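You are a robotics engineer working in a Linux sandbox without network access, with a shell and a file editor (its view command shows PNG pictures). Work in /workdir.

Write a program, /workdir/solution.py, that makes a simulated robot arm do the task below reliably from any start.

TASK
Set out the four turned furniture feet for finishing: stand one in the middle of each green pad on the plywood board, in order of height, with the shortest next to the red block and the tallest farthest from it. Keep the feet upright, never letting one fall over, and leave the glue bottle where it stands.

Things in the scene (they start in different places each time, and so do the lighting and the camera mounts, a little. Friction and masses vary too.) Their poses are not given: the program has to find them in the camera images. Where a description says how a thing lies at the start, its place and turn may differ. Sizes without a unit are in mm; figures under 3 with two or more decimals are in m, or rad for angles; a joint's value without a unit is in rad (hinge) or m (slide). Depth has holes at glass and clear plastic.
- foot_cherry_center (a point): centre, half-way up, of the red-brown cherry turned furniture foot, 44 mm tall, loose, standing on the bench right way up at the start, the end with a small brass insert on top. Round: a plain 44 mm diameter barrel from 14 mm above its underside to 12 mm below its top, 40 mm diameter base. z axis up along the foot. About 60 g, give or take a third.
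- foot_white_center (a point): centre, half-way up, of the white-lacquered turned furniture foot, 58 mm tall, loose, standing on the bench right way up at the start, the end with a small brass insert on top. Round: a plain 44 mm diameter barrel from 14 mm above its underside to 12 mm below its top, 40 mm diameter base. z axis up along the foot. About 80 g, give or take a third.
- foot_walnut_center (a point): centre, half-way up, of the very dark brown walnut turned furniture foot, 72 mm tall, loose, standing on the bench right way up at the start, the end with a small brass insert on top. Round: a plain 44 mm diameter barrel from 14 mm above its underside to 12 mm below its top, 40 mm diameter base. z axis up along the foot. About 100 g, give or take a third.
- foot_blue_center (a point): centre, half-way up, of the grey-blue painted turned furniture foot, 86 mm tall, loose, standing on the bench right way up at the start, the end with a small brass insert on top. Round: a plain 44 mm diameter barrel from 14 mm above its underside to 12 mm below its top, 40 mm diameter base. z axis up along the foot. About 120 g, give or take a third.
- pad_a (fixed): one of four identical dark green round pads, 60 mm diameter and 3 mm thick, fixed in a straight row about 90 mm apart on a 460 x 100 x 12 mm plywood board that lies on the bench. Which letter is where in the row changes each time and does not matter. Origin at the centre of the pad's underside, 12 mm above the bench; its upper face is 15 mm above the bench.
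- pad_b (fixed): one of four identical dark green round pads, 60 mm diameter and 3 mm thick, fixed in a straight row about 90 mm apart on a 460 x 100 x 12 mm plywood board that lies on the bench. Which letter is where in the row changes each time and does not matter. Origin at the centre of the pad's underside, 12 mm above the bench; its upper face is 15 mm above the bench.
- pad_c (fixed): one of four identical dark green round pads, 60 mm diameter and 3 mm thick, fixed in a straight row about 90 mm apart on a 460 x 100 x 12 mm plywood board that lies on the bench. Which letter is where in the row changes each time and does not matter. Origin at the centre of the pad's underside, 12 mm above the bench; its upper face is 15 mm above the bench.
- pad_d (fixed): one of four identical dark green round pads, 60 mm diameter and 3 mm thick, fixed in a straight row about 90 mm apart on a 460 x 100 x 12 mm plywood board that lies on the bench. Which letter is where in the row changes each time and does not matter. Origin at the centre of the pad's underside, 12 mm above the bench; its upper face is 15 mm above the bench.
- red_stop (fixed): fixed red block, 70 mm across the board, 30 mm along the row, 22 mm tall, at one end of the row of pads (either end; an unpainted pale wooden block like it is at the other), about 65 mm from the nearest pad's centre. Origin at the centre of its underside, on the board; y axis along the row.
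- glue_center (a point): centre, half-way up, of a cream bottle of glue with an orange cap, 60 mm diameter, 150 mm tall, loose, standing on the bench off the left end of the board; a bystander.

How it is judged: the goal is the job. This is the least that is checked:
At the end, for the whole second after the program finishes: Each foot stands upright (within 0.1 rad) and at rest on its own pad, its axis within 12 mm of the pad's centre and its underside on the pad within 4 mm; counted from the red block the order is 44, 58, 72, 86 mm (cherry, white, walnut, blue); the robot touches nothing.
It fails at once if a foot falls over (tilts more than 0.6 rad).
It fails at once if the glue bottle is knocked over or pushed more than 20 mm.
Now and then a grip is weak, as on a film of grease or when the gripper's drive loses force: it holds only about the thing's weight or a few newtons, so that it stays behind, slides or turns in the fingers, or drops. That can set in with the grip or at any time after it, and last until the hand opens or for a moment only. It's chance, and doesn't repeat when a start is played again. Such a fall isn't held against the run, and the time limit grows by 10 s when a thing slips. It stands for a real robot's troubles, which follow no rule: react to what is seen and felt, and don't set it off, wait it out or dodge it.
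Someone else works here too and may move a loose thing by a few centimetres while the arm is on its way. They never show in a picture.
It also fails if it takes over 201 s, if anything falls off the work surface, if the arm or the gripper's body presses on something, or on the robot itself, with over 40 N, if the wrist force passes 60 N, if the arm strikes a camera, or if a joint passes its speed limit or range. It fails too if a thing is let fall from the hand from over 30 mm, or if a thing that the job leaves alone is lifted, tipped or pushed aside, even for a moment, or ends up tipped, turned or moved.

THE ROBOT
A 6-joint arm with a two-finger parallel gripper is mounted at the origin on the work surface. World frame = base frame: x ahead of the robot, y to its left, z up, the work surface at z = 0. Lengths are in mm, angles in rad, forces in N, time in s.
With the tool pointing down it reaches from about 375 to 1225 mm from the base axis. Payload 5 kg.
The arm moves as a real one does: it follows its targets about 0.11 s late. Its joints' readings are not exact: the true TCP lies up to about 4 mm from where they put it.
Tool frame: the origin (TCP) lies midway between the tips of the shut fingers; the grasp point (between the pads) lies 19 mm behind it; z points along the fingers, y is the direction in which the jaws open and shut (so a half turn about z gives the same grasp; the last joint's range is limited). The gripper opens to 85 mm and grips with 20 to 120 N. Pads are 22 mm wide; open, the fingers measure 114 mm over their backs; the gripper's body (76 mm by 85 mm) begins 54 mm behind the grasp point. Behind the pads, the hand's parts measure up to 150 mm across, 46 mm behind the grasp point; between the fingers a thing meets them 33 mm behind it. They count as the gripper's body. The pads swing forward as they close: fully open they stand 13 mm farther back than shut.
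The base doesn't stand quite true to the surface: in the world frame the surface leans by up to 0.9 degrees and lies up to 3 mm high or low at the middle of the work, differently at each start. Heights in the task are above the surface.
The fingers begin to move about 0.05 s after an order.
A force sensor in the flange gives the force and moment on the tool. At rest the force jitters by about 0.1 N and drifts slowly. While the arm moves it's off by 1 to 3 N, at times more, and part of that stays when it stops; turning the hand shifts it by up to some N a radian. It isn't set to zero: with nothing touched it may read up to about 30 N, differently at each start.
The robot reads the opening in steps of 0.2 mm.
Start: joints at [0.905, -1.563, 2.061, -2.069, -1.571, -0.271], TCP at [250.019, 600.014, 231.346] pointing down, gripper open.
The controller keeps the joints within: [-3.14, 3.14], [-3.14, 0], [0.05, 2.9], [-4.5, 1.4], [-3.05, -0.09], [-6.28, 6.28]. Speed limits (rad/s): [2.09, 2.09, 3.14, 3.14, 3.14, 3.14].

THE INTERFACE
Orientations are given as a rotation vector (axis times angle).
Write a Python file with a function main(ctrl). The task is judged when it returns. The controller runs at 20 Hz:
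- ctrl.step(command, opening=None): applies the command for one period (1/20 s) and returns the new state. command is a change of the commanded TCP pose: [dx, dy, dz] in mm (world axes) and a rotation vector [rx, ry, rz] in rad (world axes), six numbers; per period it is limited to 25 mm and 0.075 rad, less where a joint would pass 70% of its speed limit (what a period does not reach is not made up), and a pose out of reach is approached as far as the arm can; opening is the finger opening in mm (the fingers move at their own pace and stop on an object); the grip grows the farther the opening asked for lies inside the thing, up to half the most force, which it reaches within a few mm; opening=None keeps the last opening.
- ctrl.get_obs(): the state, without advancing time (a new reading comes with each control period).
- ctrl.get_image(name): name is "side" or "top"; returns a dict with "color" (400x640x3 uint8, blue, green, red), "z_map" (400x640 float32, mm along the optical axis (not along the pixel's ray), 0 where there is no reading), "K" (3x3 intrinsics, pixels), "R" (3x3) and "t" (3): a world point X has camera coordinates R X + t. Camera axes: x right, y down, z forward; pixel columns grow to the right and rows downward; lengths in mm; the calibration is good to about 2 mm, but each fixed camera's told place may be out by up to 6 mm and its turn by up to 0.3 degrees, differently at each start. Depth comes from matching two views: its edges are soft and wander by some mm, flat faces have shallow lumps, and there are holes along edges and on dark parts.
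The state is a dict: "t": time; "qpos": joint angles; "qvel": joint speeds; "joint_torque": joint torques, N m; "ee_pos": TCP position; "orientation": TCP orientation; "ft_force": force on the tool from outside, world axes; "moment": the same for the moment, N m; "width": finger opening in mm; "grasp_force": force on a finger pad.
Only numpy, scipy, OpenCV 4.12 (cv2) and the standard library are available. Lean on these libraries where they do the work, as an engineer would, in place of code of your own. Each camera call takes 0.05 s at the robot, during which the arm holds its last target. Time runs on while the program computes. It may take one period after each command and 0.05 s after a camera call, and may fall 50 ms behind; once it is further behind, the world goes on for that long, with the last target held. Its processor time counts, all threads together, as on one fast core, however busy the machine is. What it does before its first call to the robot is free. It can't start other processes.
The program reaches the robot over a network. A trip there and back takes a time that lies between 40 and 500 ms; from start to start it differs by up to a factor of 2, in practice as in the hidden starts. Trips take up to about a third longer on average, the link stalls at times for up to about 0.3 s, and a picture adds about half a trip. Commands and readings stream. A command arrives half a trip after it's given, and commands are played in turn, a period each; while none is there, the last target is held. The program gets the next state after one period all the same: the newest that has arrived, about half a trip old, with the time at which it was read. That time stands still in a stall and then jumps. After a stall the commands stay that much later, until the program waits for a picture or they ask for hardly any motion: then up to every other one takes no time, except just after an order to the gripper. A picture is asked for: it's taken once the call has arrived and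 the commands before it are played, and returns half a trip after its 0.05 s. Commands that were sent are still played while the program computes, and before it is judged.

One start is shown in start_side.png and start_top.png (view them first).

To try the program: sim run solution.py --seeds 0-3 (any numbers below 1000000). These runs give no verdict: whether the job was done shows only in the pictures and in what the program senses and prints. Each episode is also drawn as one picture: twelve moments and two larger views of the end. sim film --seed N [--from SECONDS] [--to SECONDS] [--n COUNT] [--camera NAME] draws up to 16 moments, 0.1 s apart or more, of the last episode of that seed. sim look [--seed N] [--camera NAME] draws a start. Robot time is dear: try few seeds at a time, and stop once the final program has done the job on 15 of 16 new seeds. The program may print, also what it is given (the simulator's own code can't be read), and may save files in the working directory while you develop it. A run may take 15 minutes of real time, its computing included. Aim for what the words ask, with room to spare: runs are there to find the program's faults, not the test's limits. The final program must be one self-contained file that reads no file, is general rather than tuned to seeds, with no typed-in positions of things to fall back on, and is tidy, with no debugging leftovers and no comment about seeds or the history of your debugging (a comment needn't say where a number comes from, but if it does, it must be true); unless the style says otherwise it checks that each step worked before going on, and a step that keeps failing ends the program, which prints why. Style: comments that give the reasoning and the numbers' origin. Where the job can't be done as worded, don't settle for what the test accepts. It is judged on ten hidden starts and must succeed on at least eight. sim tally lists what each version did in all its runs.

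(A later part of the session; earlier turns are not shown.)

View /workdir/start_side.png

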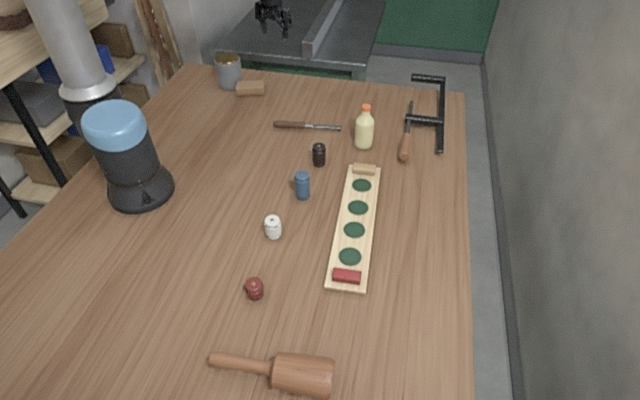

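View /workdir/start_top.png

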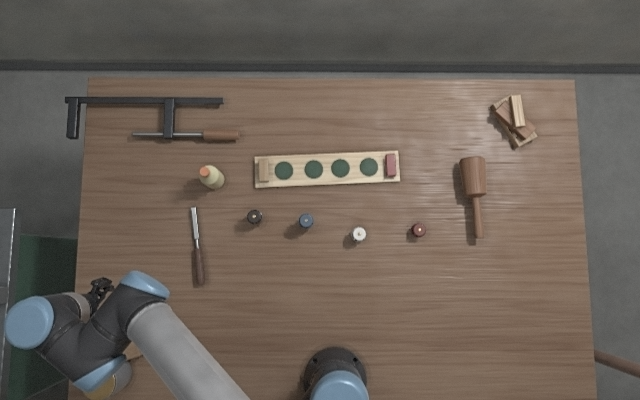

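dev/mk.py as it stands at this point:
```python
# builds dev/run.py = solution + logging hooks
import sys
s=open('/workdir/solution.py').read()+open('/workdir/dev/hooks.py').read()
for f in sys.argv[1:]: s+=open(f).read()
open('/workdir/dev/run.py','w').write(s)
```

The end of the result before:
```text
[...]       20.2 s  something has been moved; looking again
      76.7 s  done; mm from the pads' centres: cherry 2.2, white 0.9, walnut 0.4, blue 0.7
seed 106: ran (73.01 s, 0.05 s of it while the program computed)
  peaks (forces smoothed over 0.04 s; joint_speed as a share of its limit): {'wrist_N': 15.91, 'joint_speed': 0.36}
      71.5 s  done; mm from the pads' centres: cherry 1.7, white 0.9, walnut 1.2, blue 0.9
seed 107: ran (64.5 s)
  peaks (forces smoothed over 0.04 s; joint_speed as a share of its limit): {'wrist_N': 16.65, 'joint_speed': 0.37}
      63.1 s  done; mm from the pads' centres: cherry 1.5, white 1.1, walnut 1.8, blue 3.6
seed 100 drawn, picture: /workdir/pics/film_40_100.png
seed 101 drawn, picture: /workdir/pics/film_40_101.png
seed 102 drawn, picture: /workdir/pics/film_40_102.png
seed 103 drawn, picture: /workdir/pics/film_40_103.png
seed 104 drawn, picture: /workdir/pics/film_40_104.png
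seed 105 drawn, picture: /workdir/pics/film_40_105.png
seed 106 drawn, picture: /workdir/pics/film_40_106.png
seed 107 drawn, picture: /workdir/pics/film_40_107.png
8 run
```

```bash
cd /workdir; cat > dev/inj3.py <<'E'

def _h2(s,a,r):
    if a[0].height==44:
        print('   cherry?',a[0].base,s.side.fit(a[0],(24,24,0)),r)
        cv2.imwrite(f'/workdir/dev/m_{time.time_ns()}.png',s.side.color.clip(0,255).astype(np.uint8))
_wrap(Scene,'has_moved',_h2)
E
python3 dev/mk.py dev/inj3.py; sim run dev/run.py --seeds 102 | grep -v -e '   off' -e slide -e touch | cut -c1-200
python3 -c "
import cv2,glob,numpy as np
f=sorted(glob.glob('dev/m_*.png'))[:6];I=[cv2.resize(cv2.imread(x)[60:340,160:460],None,fx=1.8,fy=1.8) for x in f];I+=[I[0]*0]*(6-len(I))
cv2.imwrite('dev/a.png',np.vstack([np.hstack(I[:3]),np.hstack(I[3:])]))"
```

View /workdir/dev/a.png

```text
seed 102: ran (75.03 s, 0.14 s of it while the program computed)
  peaks (forces smoothed over 0.04 s; joint_speed as a share of its limit): {'wrist_N': 14.01, 'joint_speed': 0.43}; upsets: ['foot_cherry was moved 26 mm at 3.0 s']
  printed:
       survey {'blue': '[513.  -22.4   0. ]', 'white': '[ 452.8 -347.     0. ]', 'walnut': '[434.2  80.8   0. ]', 'cherry': '[399.7 291.    0. ]'} True
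       id 619118033
       cherry? [399.7 291.    0. ] (array([0.1, 0.2, 0. ]), np.float64(0.0), np.float64(0.0)) False
       cherry? [399.7 291.    0. ] (array([-0.3, -0.2,  0. ]), np.float64(0.0), np.float64(0.0)) False
      16.8 s  blue foot set on its pad
       cherry? [399.7 291.    0. ] (array([-21.6,   7.5,   0. ]), np.float64(0.12129323839565406), np.float64(0.0023666309273761253)) False
       cherry? [399.7 291.    0. ] (array([-16.3,  -2.6,   0. ]), np.float64(0.0052886588705910575), np.float64(0.003132083073810295)) False
      30.9 s  walnut foot set on its pad
       MOVED 44.0 (array([-23.3,  12. ,   0. ]), np.float64(0.7064218694513494), np.float64(0.1574224298650568))
       cherry? [399.7 291.    0. ] (array([-23.3,  12. ,   0. ]), np.float64(0.7064218694513494), np.float64(0.1574224298650568)) True
      33.7 s  something has been moved; looking again
       survey {'blue': '[635.5 -34.4  15. ]', 'walnut': '[622.5  59.6  15. ]', 'white': '[ 452.6 -346.7    0. ]', 'cherry': '[375.7 297.7   0. ]'} True
       cherry? [375.7 297.7   0. ] (array([0.7, 5.2, 0. ]), np.float64(0.6778912720856843), np.float64(0.17472606235080296)) False
       cherry? [375.7 297.7   0. ] (array([0.9, 5.3, 0. ]), np.float64(0.6884687191972109), np.float64(0.17926800808059834)) False
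      51.6 s  cherry foot set on its pad
       cherry? [595.1 236.7  15. ] (array([1.8, 1.6, 0. ]), np.float64(0.7078609539631227), np.float64(0.12726031774762034)) False
       cherry? [595.1 236.7  15. ] (array([0.3, 2.7, 0. ]), np.float64(0.6955084933702689), np.float64(0.13822622413179314)) False
      70.3 s  white foot set on its pad
       survey {'blue': '[635.5 -34.5  15. ]', 'walnut': '[622.4  59.6  15. ]', 'white': '[609.6 144.4  15. ]', 'cherry': '[595.4 236.2  15. ]'} True
      73.6 s  done; mm from the pads' centres: cherry 0.6, white 2.2, walnut 0.8, blue 0.2
seed 102 drawn, picture: /workdir/pics/film_41_102.png
1 run
```

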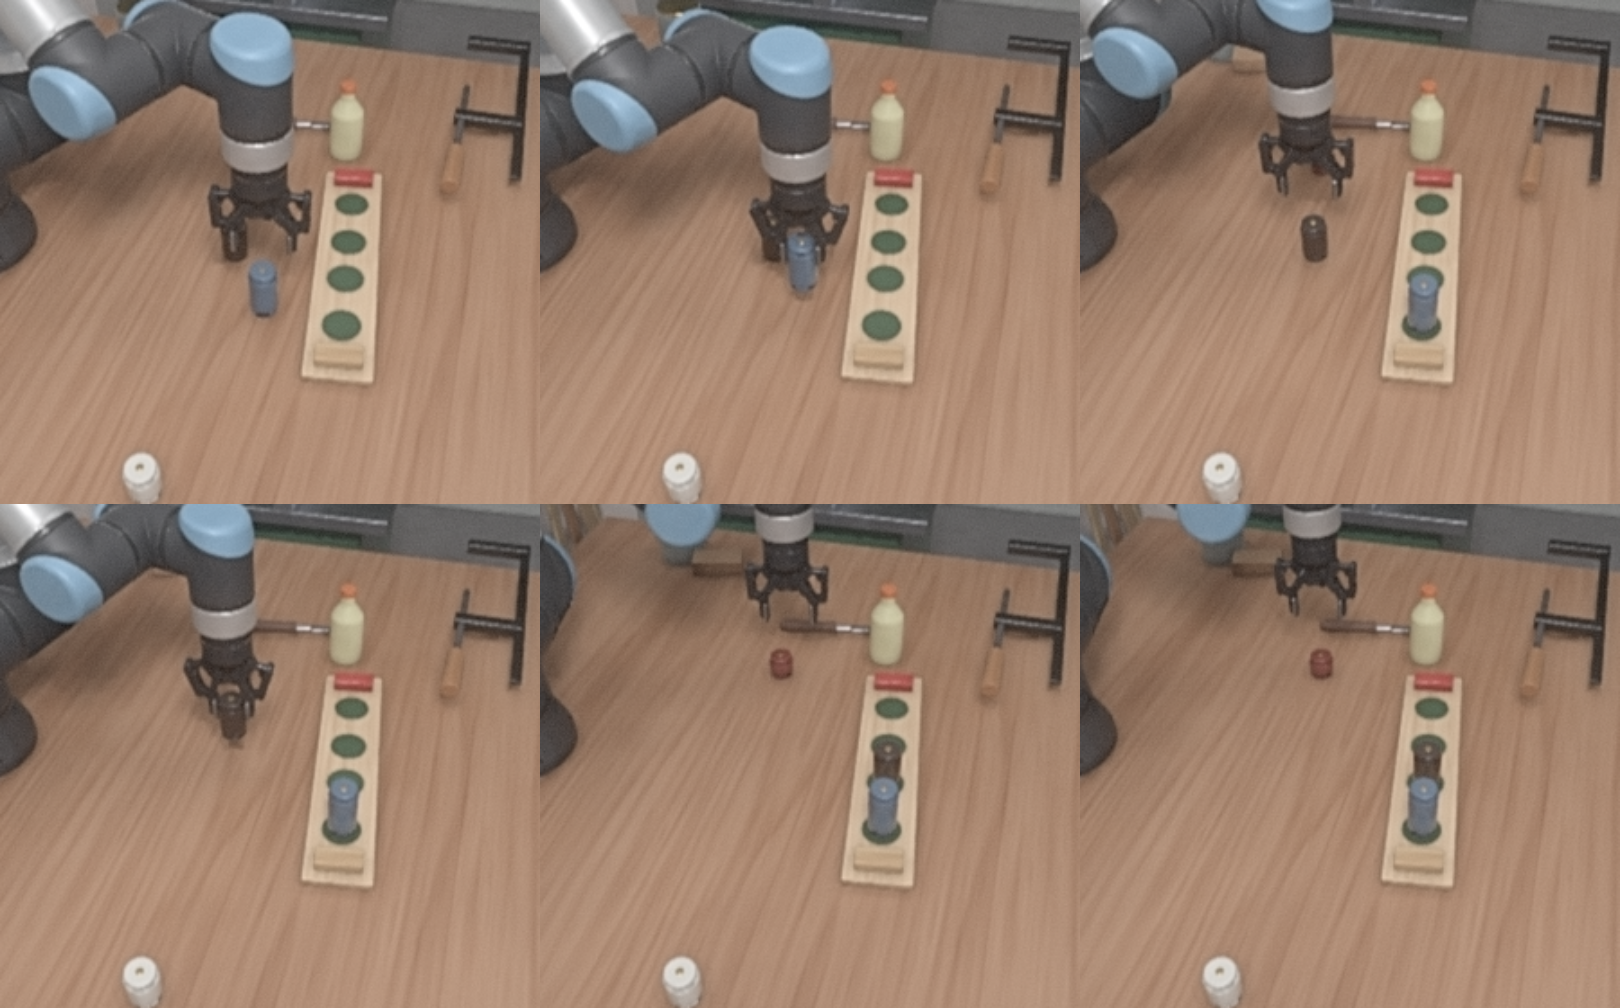

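```bash
cd /workdir; sim run solution.py --seeds 108-115 | grep -v -e 'set on its pad' -e printed; sim tally | tail -3
python3 -c "
import cv2,glob,numpy as np,os
I=[]
for s in range(100,116):
    f=[x for x in glob.glob(f'pics/film_*_{s}.png') if 'film_41_' not in x];im=cv2.imread(max(f,key=os.path.getmtime))
    c=cv2.resize(im[770:930,140:460],None,fx=1.4,fy=1.4,interpolation=cv2.INTER_CUBIC);cv2.putText(c,str(s),(4,18),0,.6,(0,255,255),2);I.append(c)
cv2.imwrite('dev/a.png',np.vstack([np.hstack(I[i:i+4]) for i in range(0,16,4)]))"
```

View /workdir/dev/a.png

```text
seed 108: ran (85.96 s, 0.07 s of it while the program computed)
  peaks (forces smoothed over 0.04 s; joint_speed as a share of its limit): {'wrist_N': 14.12, 'joint_speed': 0.41}; upsets: ['foot_cherry was moved 27 mm at 4.7 s']
      22.2 s  something has been moved; looking again
      84.5 s  done; mm from the pads' centres: cherry 0.7, white 2.4, walnut 1.0, blue 3.0
seed 109: ran (78.87 s, 0.06 s of it while the program computed)
  peaks (forces smoothed over 0.04 s; joint_speed as a share of its limit): {'wrist_N': 13.58, 'joint_speed': 0.37}
       9.6 s  the foot slipped out of the fingers; looking again
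      77.5 s  done; mm from the pads' centres: cherry 1.3, white 1.5, walnut 2.0, blue 1.6
seed 110: ran (72.62 s, 0.05 s of it while the program computed)
  peaks (forces smoothed over 0.04 s; joint_speed as a share of its limit): {'wrist_N': 14.75, 'joint_speed': 0.32}
      71.2 s  done; mm from the pads' centres: cherry 0.4, white 3.0, walnut 0.7, blue 0.6
seed 111: ran (89.99 s, 0.07 s of it while the program computed)
  peaks (forces smoothed over 0.04 s; joint_speed as a share of its limit): {'wrist_N': 12.61, 'joint_speed': 0.41}
      11.4 s  the foot slipped out of the fingers; looking again
      88.5 s  done; mm from the pads' centres: cherry 1.3, white 1.4, walnut 1.8, blue 2.5
seed 112: ran (75.64 s, 0.07 s of it while the program computed)
  peaks (forces smoothed over 0.04 s; joint_speed as a share of its limit): {'wrist_N': 16.59, 'joint_speed': 0.35}
      74.2 s  done; mm from the pads' centres: cherry 1.8, white 1.7, walnut 1.9, blue 1.7
seed 113: ran (88.25 s, 0.09 s of it while the program computed)
  peaks (forces smoothed over 0.04 s; joint_speed as a share of its limit): {'wrist_N': 15.67, 'joint_speed': 0.36}
      44.8 s  the foot slipped out of the fingers; looking again
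      86.8 s  done; mm from the pads' centres: cherry 1.4, white 1.4, walnut 2.0, blue 1.8
seed 114: ran (72.57 s, 0.06 s of it while the program computed)
  peaks (forces smoothed over 0.04 s; joint_speed as a share of its limit): {'wrist_N': 15.2, 'joint_speed': 0.36}
      71.1 s  done; mm from the pads' centres: cherry 1.3, white 0.8, walnut 1.5, blue 1.3
seed 115: ran (86.56 s, 0.06 s of it while the program computed)
  peaks (forces smoothed over 0.04 s; joint_speed as a share of its limit): {'wrist_N': 14.14, 'joint_speed': 0.37}
      43.4 s  the foot slipped out of the fingers; looking again
      85.1 s  done; mm from the pads' centres: cherry 2.6, white 2.3, walnut 1.9, blue 1.4
seed 108 drawn, picture: /workdir/pics/film_49_108.png
seed 109 drawn, picture: /workdir/pics/film_49_109.png
seed 110 drawn, picture: /workdir/pics/film_49_110.png
seed 111 drawn, picture: /workdir/pics/film_49_111.png
seed 112 drawn, picture: /workdir/pics/film_49_112.png
seed 113 drawn, picture: /workdir/pics/film_49_113.png
seed 114 drawn, picture: /workdir/pics/film_49_114.png
seed 115 drawn, picture: /workdir/pics/film_49_115.png
8 run
version 11, dev/run.py: 2 runs, on seeds 15-16; peak wrist force 21 N, highest fall 4 mm, largest shift of a thing to be left alone 0 mm
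version 12, solution.py as it stands: 16 runs, on seeds 100-115; peak wrist force 17 N, highest fall 23 mm, largest shift of a thing to be left alone 0 mm
version 13, dev/run.py: 1 runs, on seeds 102; peak wrist force 14 N, highest fall 0 mm, largest shift of a thing to be left alone 0 mm
```

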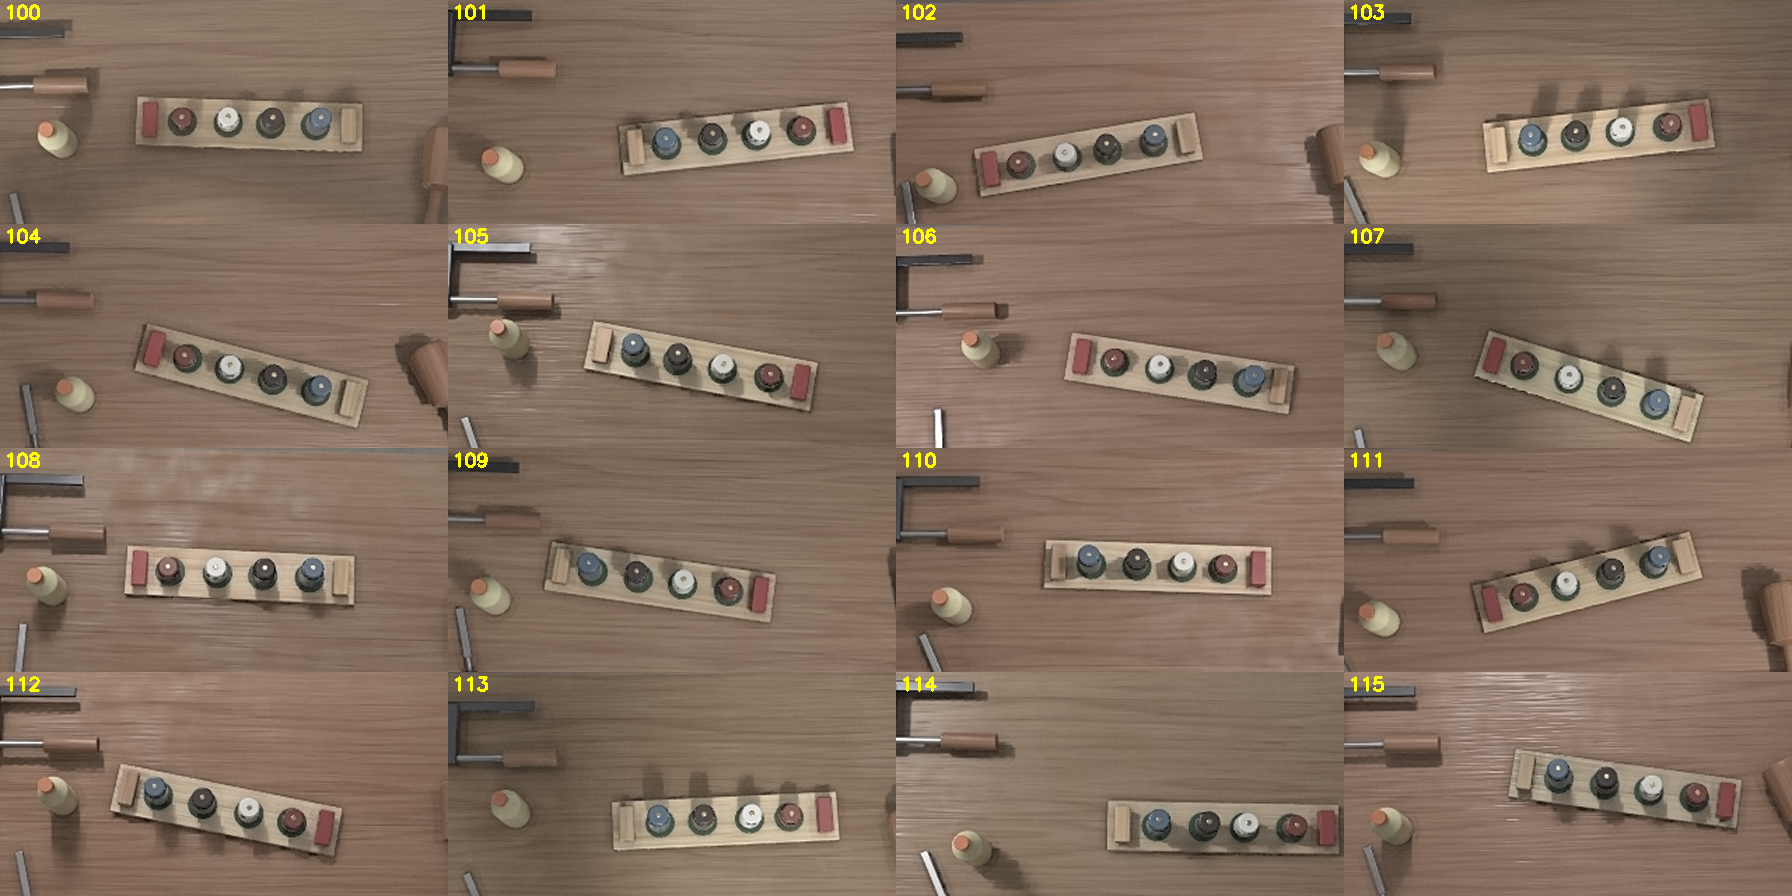

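```bash
cd /workdir; rm -f pics/part_*; for a in "104 8.6 10.6" "109 7.9 9.9" "111 9.7 11.7" "113 43.1 45.1" "115 41.7 43.7"; do set -- $a; sim film --seed $1 --from $2 --to $3 --n 8 --camera side; done
python3 -c "
import cv2,glob,numpy as np
R=[]
for s in (104,109,111,113,115):
    im=cv2.imread(glob.glob(f'pics/part_*_{s}.png')[0]);h=im.shape[0]//2;w=im.shape[1]//4
    R.append(np.hstack([cv2.resize(im[r*h+h//5:r*h+h*17//20,c*w+w//3:c*w+w*2//3],(230,336),interpolation=cv2.INTER_CUBIC) for r in (0,1) for c in range(4)]))
cv2.imwrite('dev/a.png',np.vstack(R))"; grep -n -i -e seed -e 'open(' -e debug solution.py
```

View /workdir/dev/a.png

```text
picture: /workdir/pics/part_0_104.png
picture: /workdir/pics/part_1_109.png
picture: /workdir/pics/part_2_111.png
picture: /workdir/pics/part_3_113.png
picture: /workdir/pics/part_4_115.png
```

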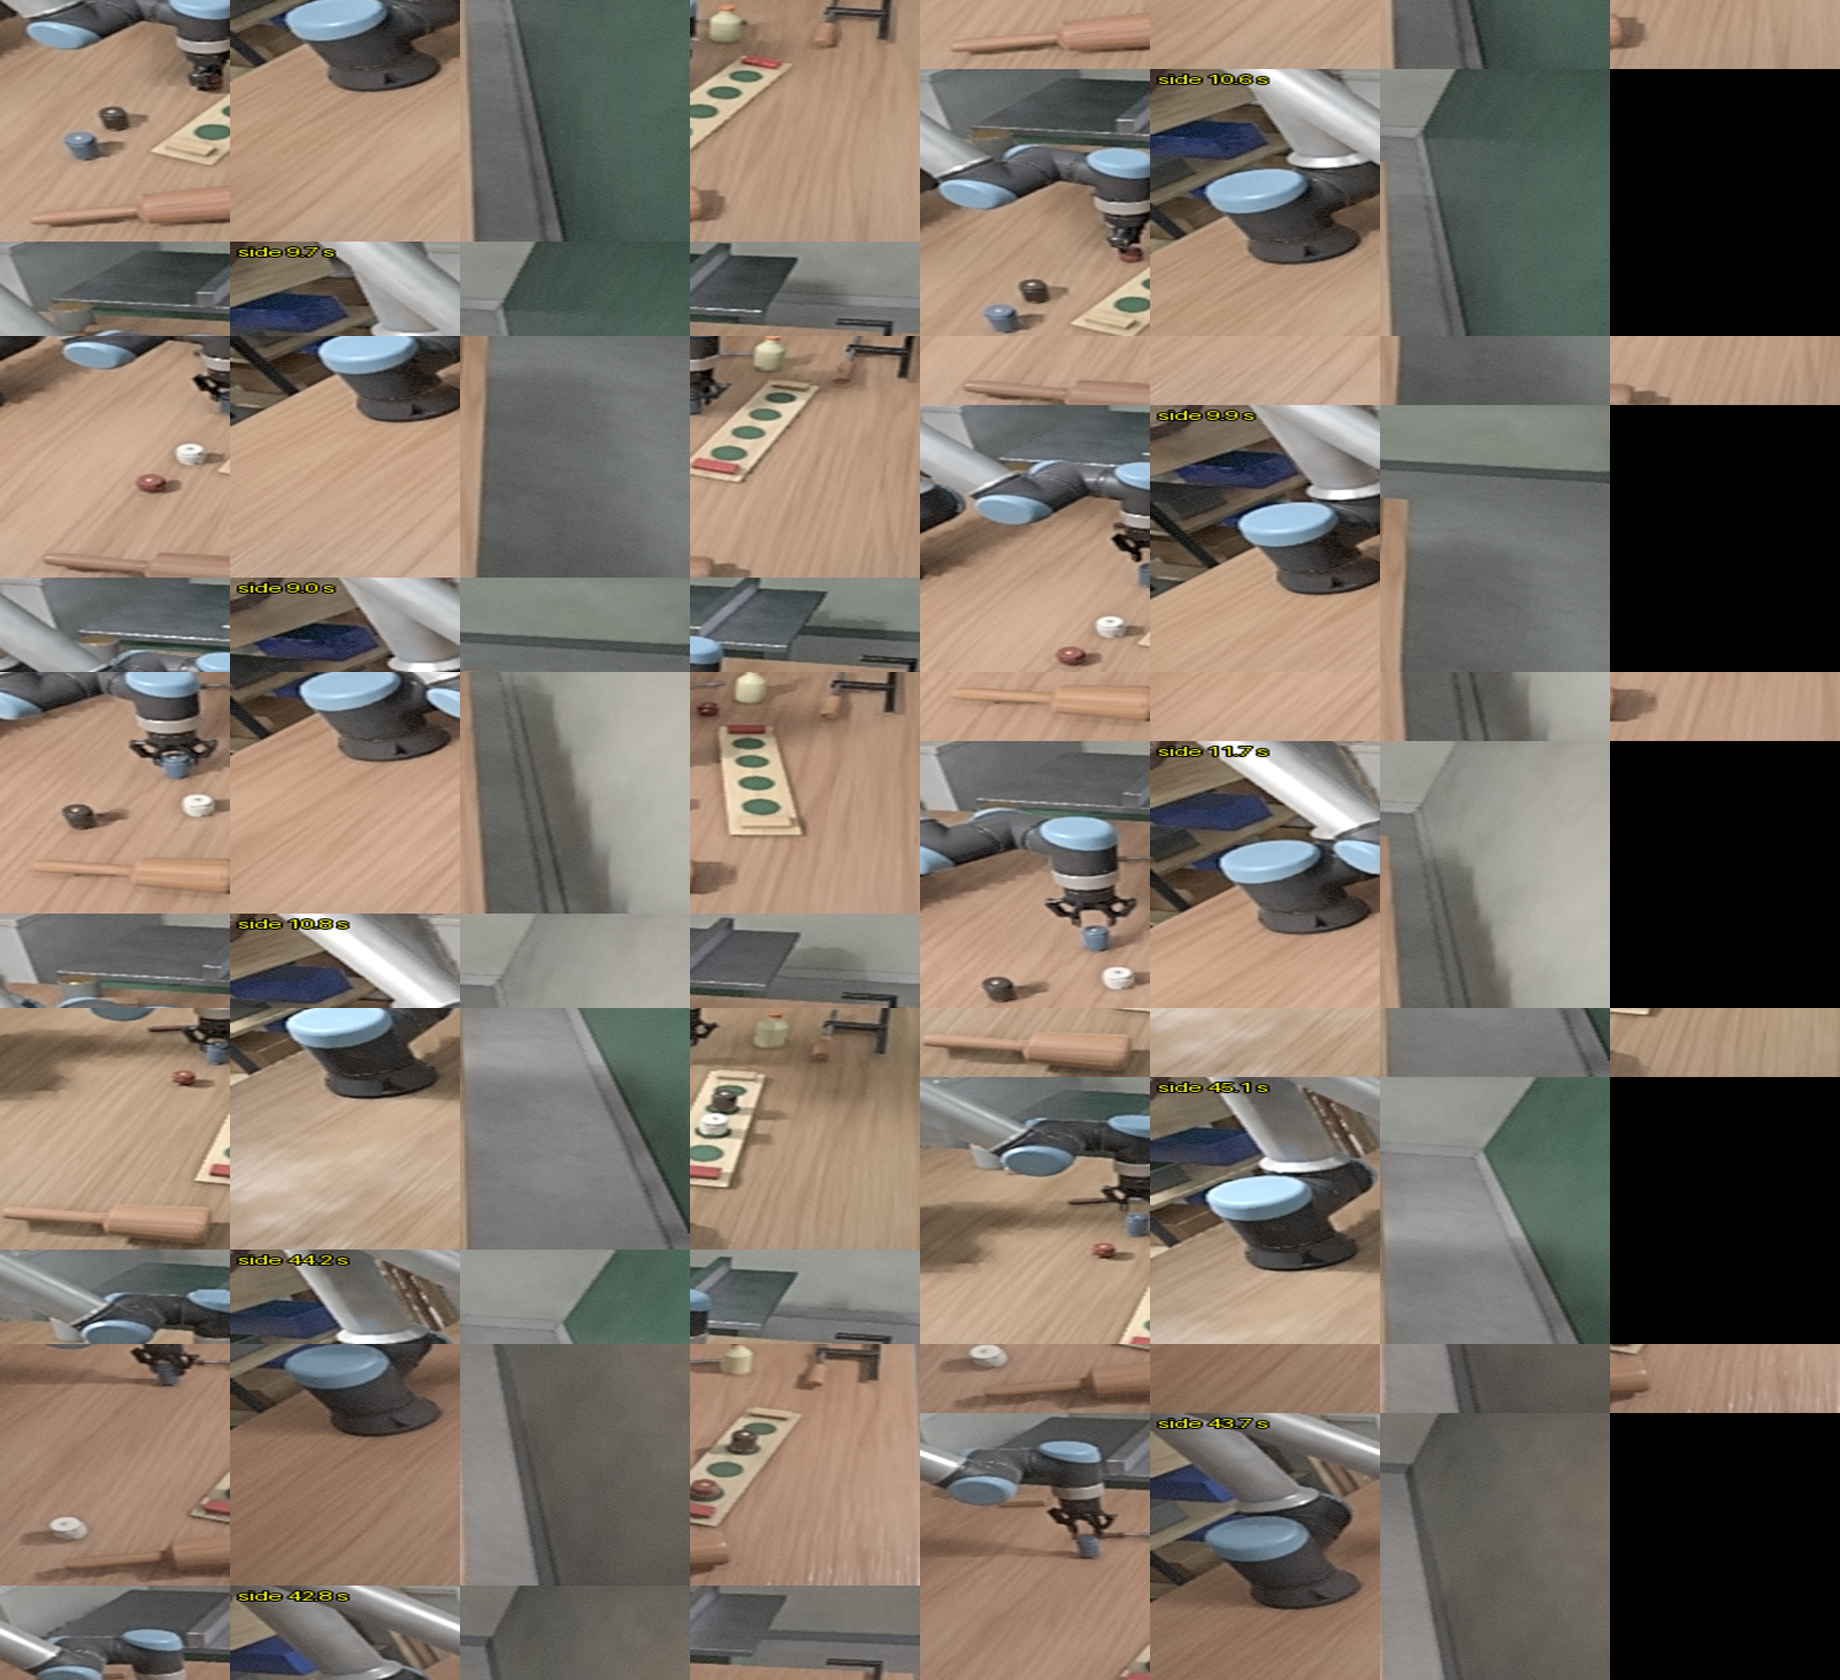

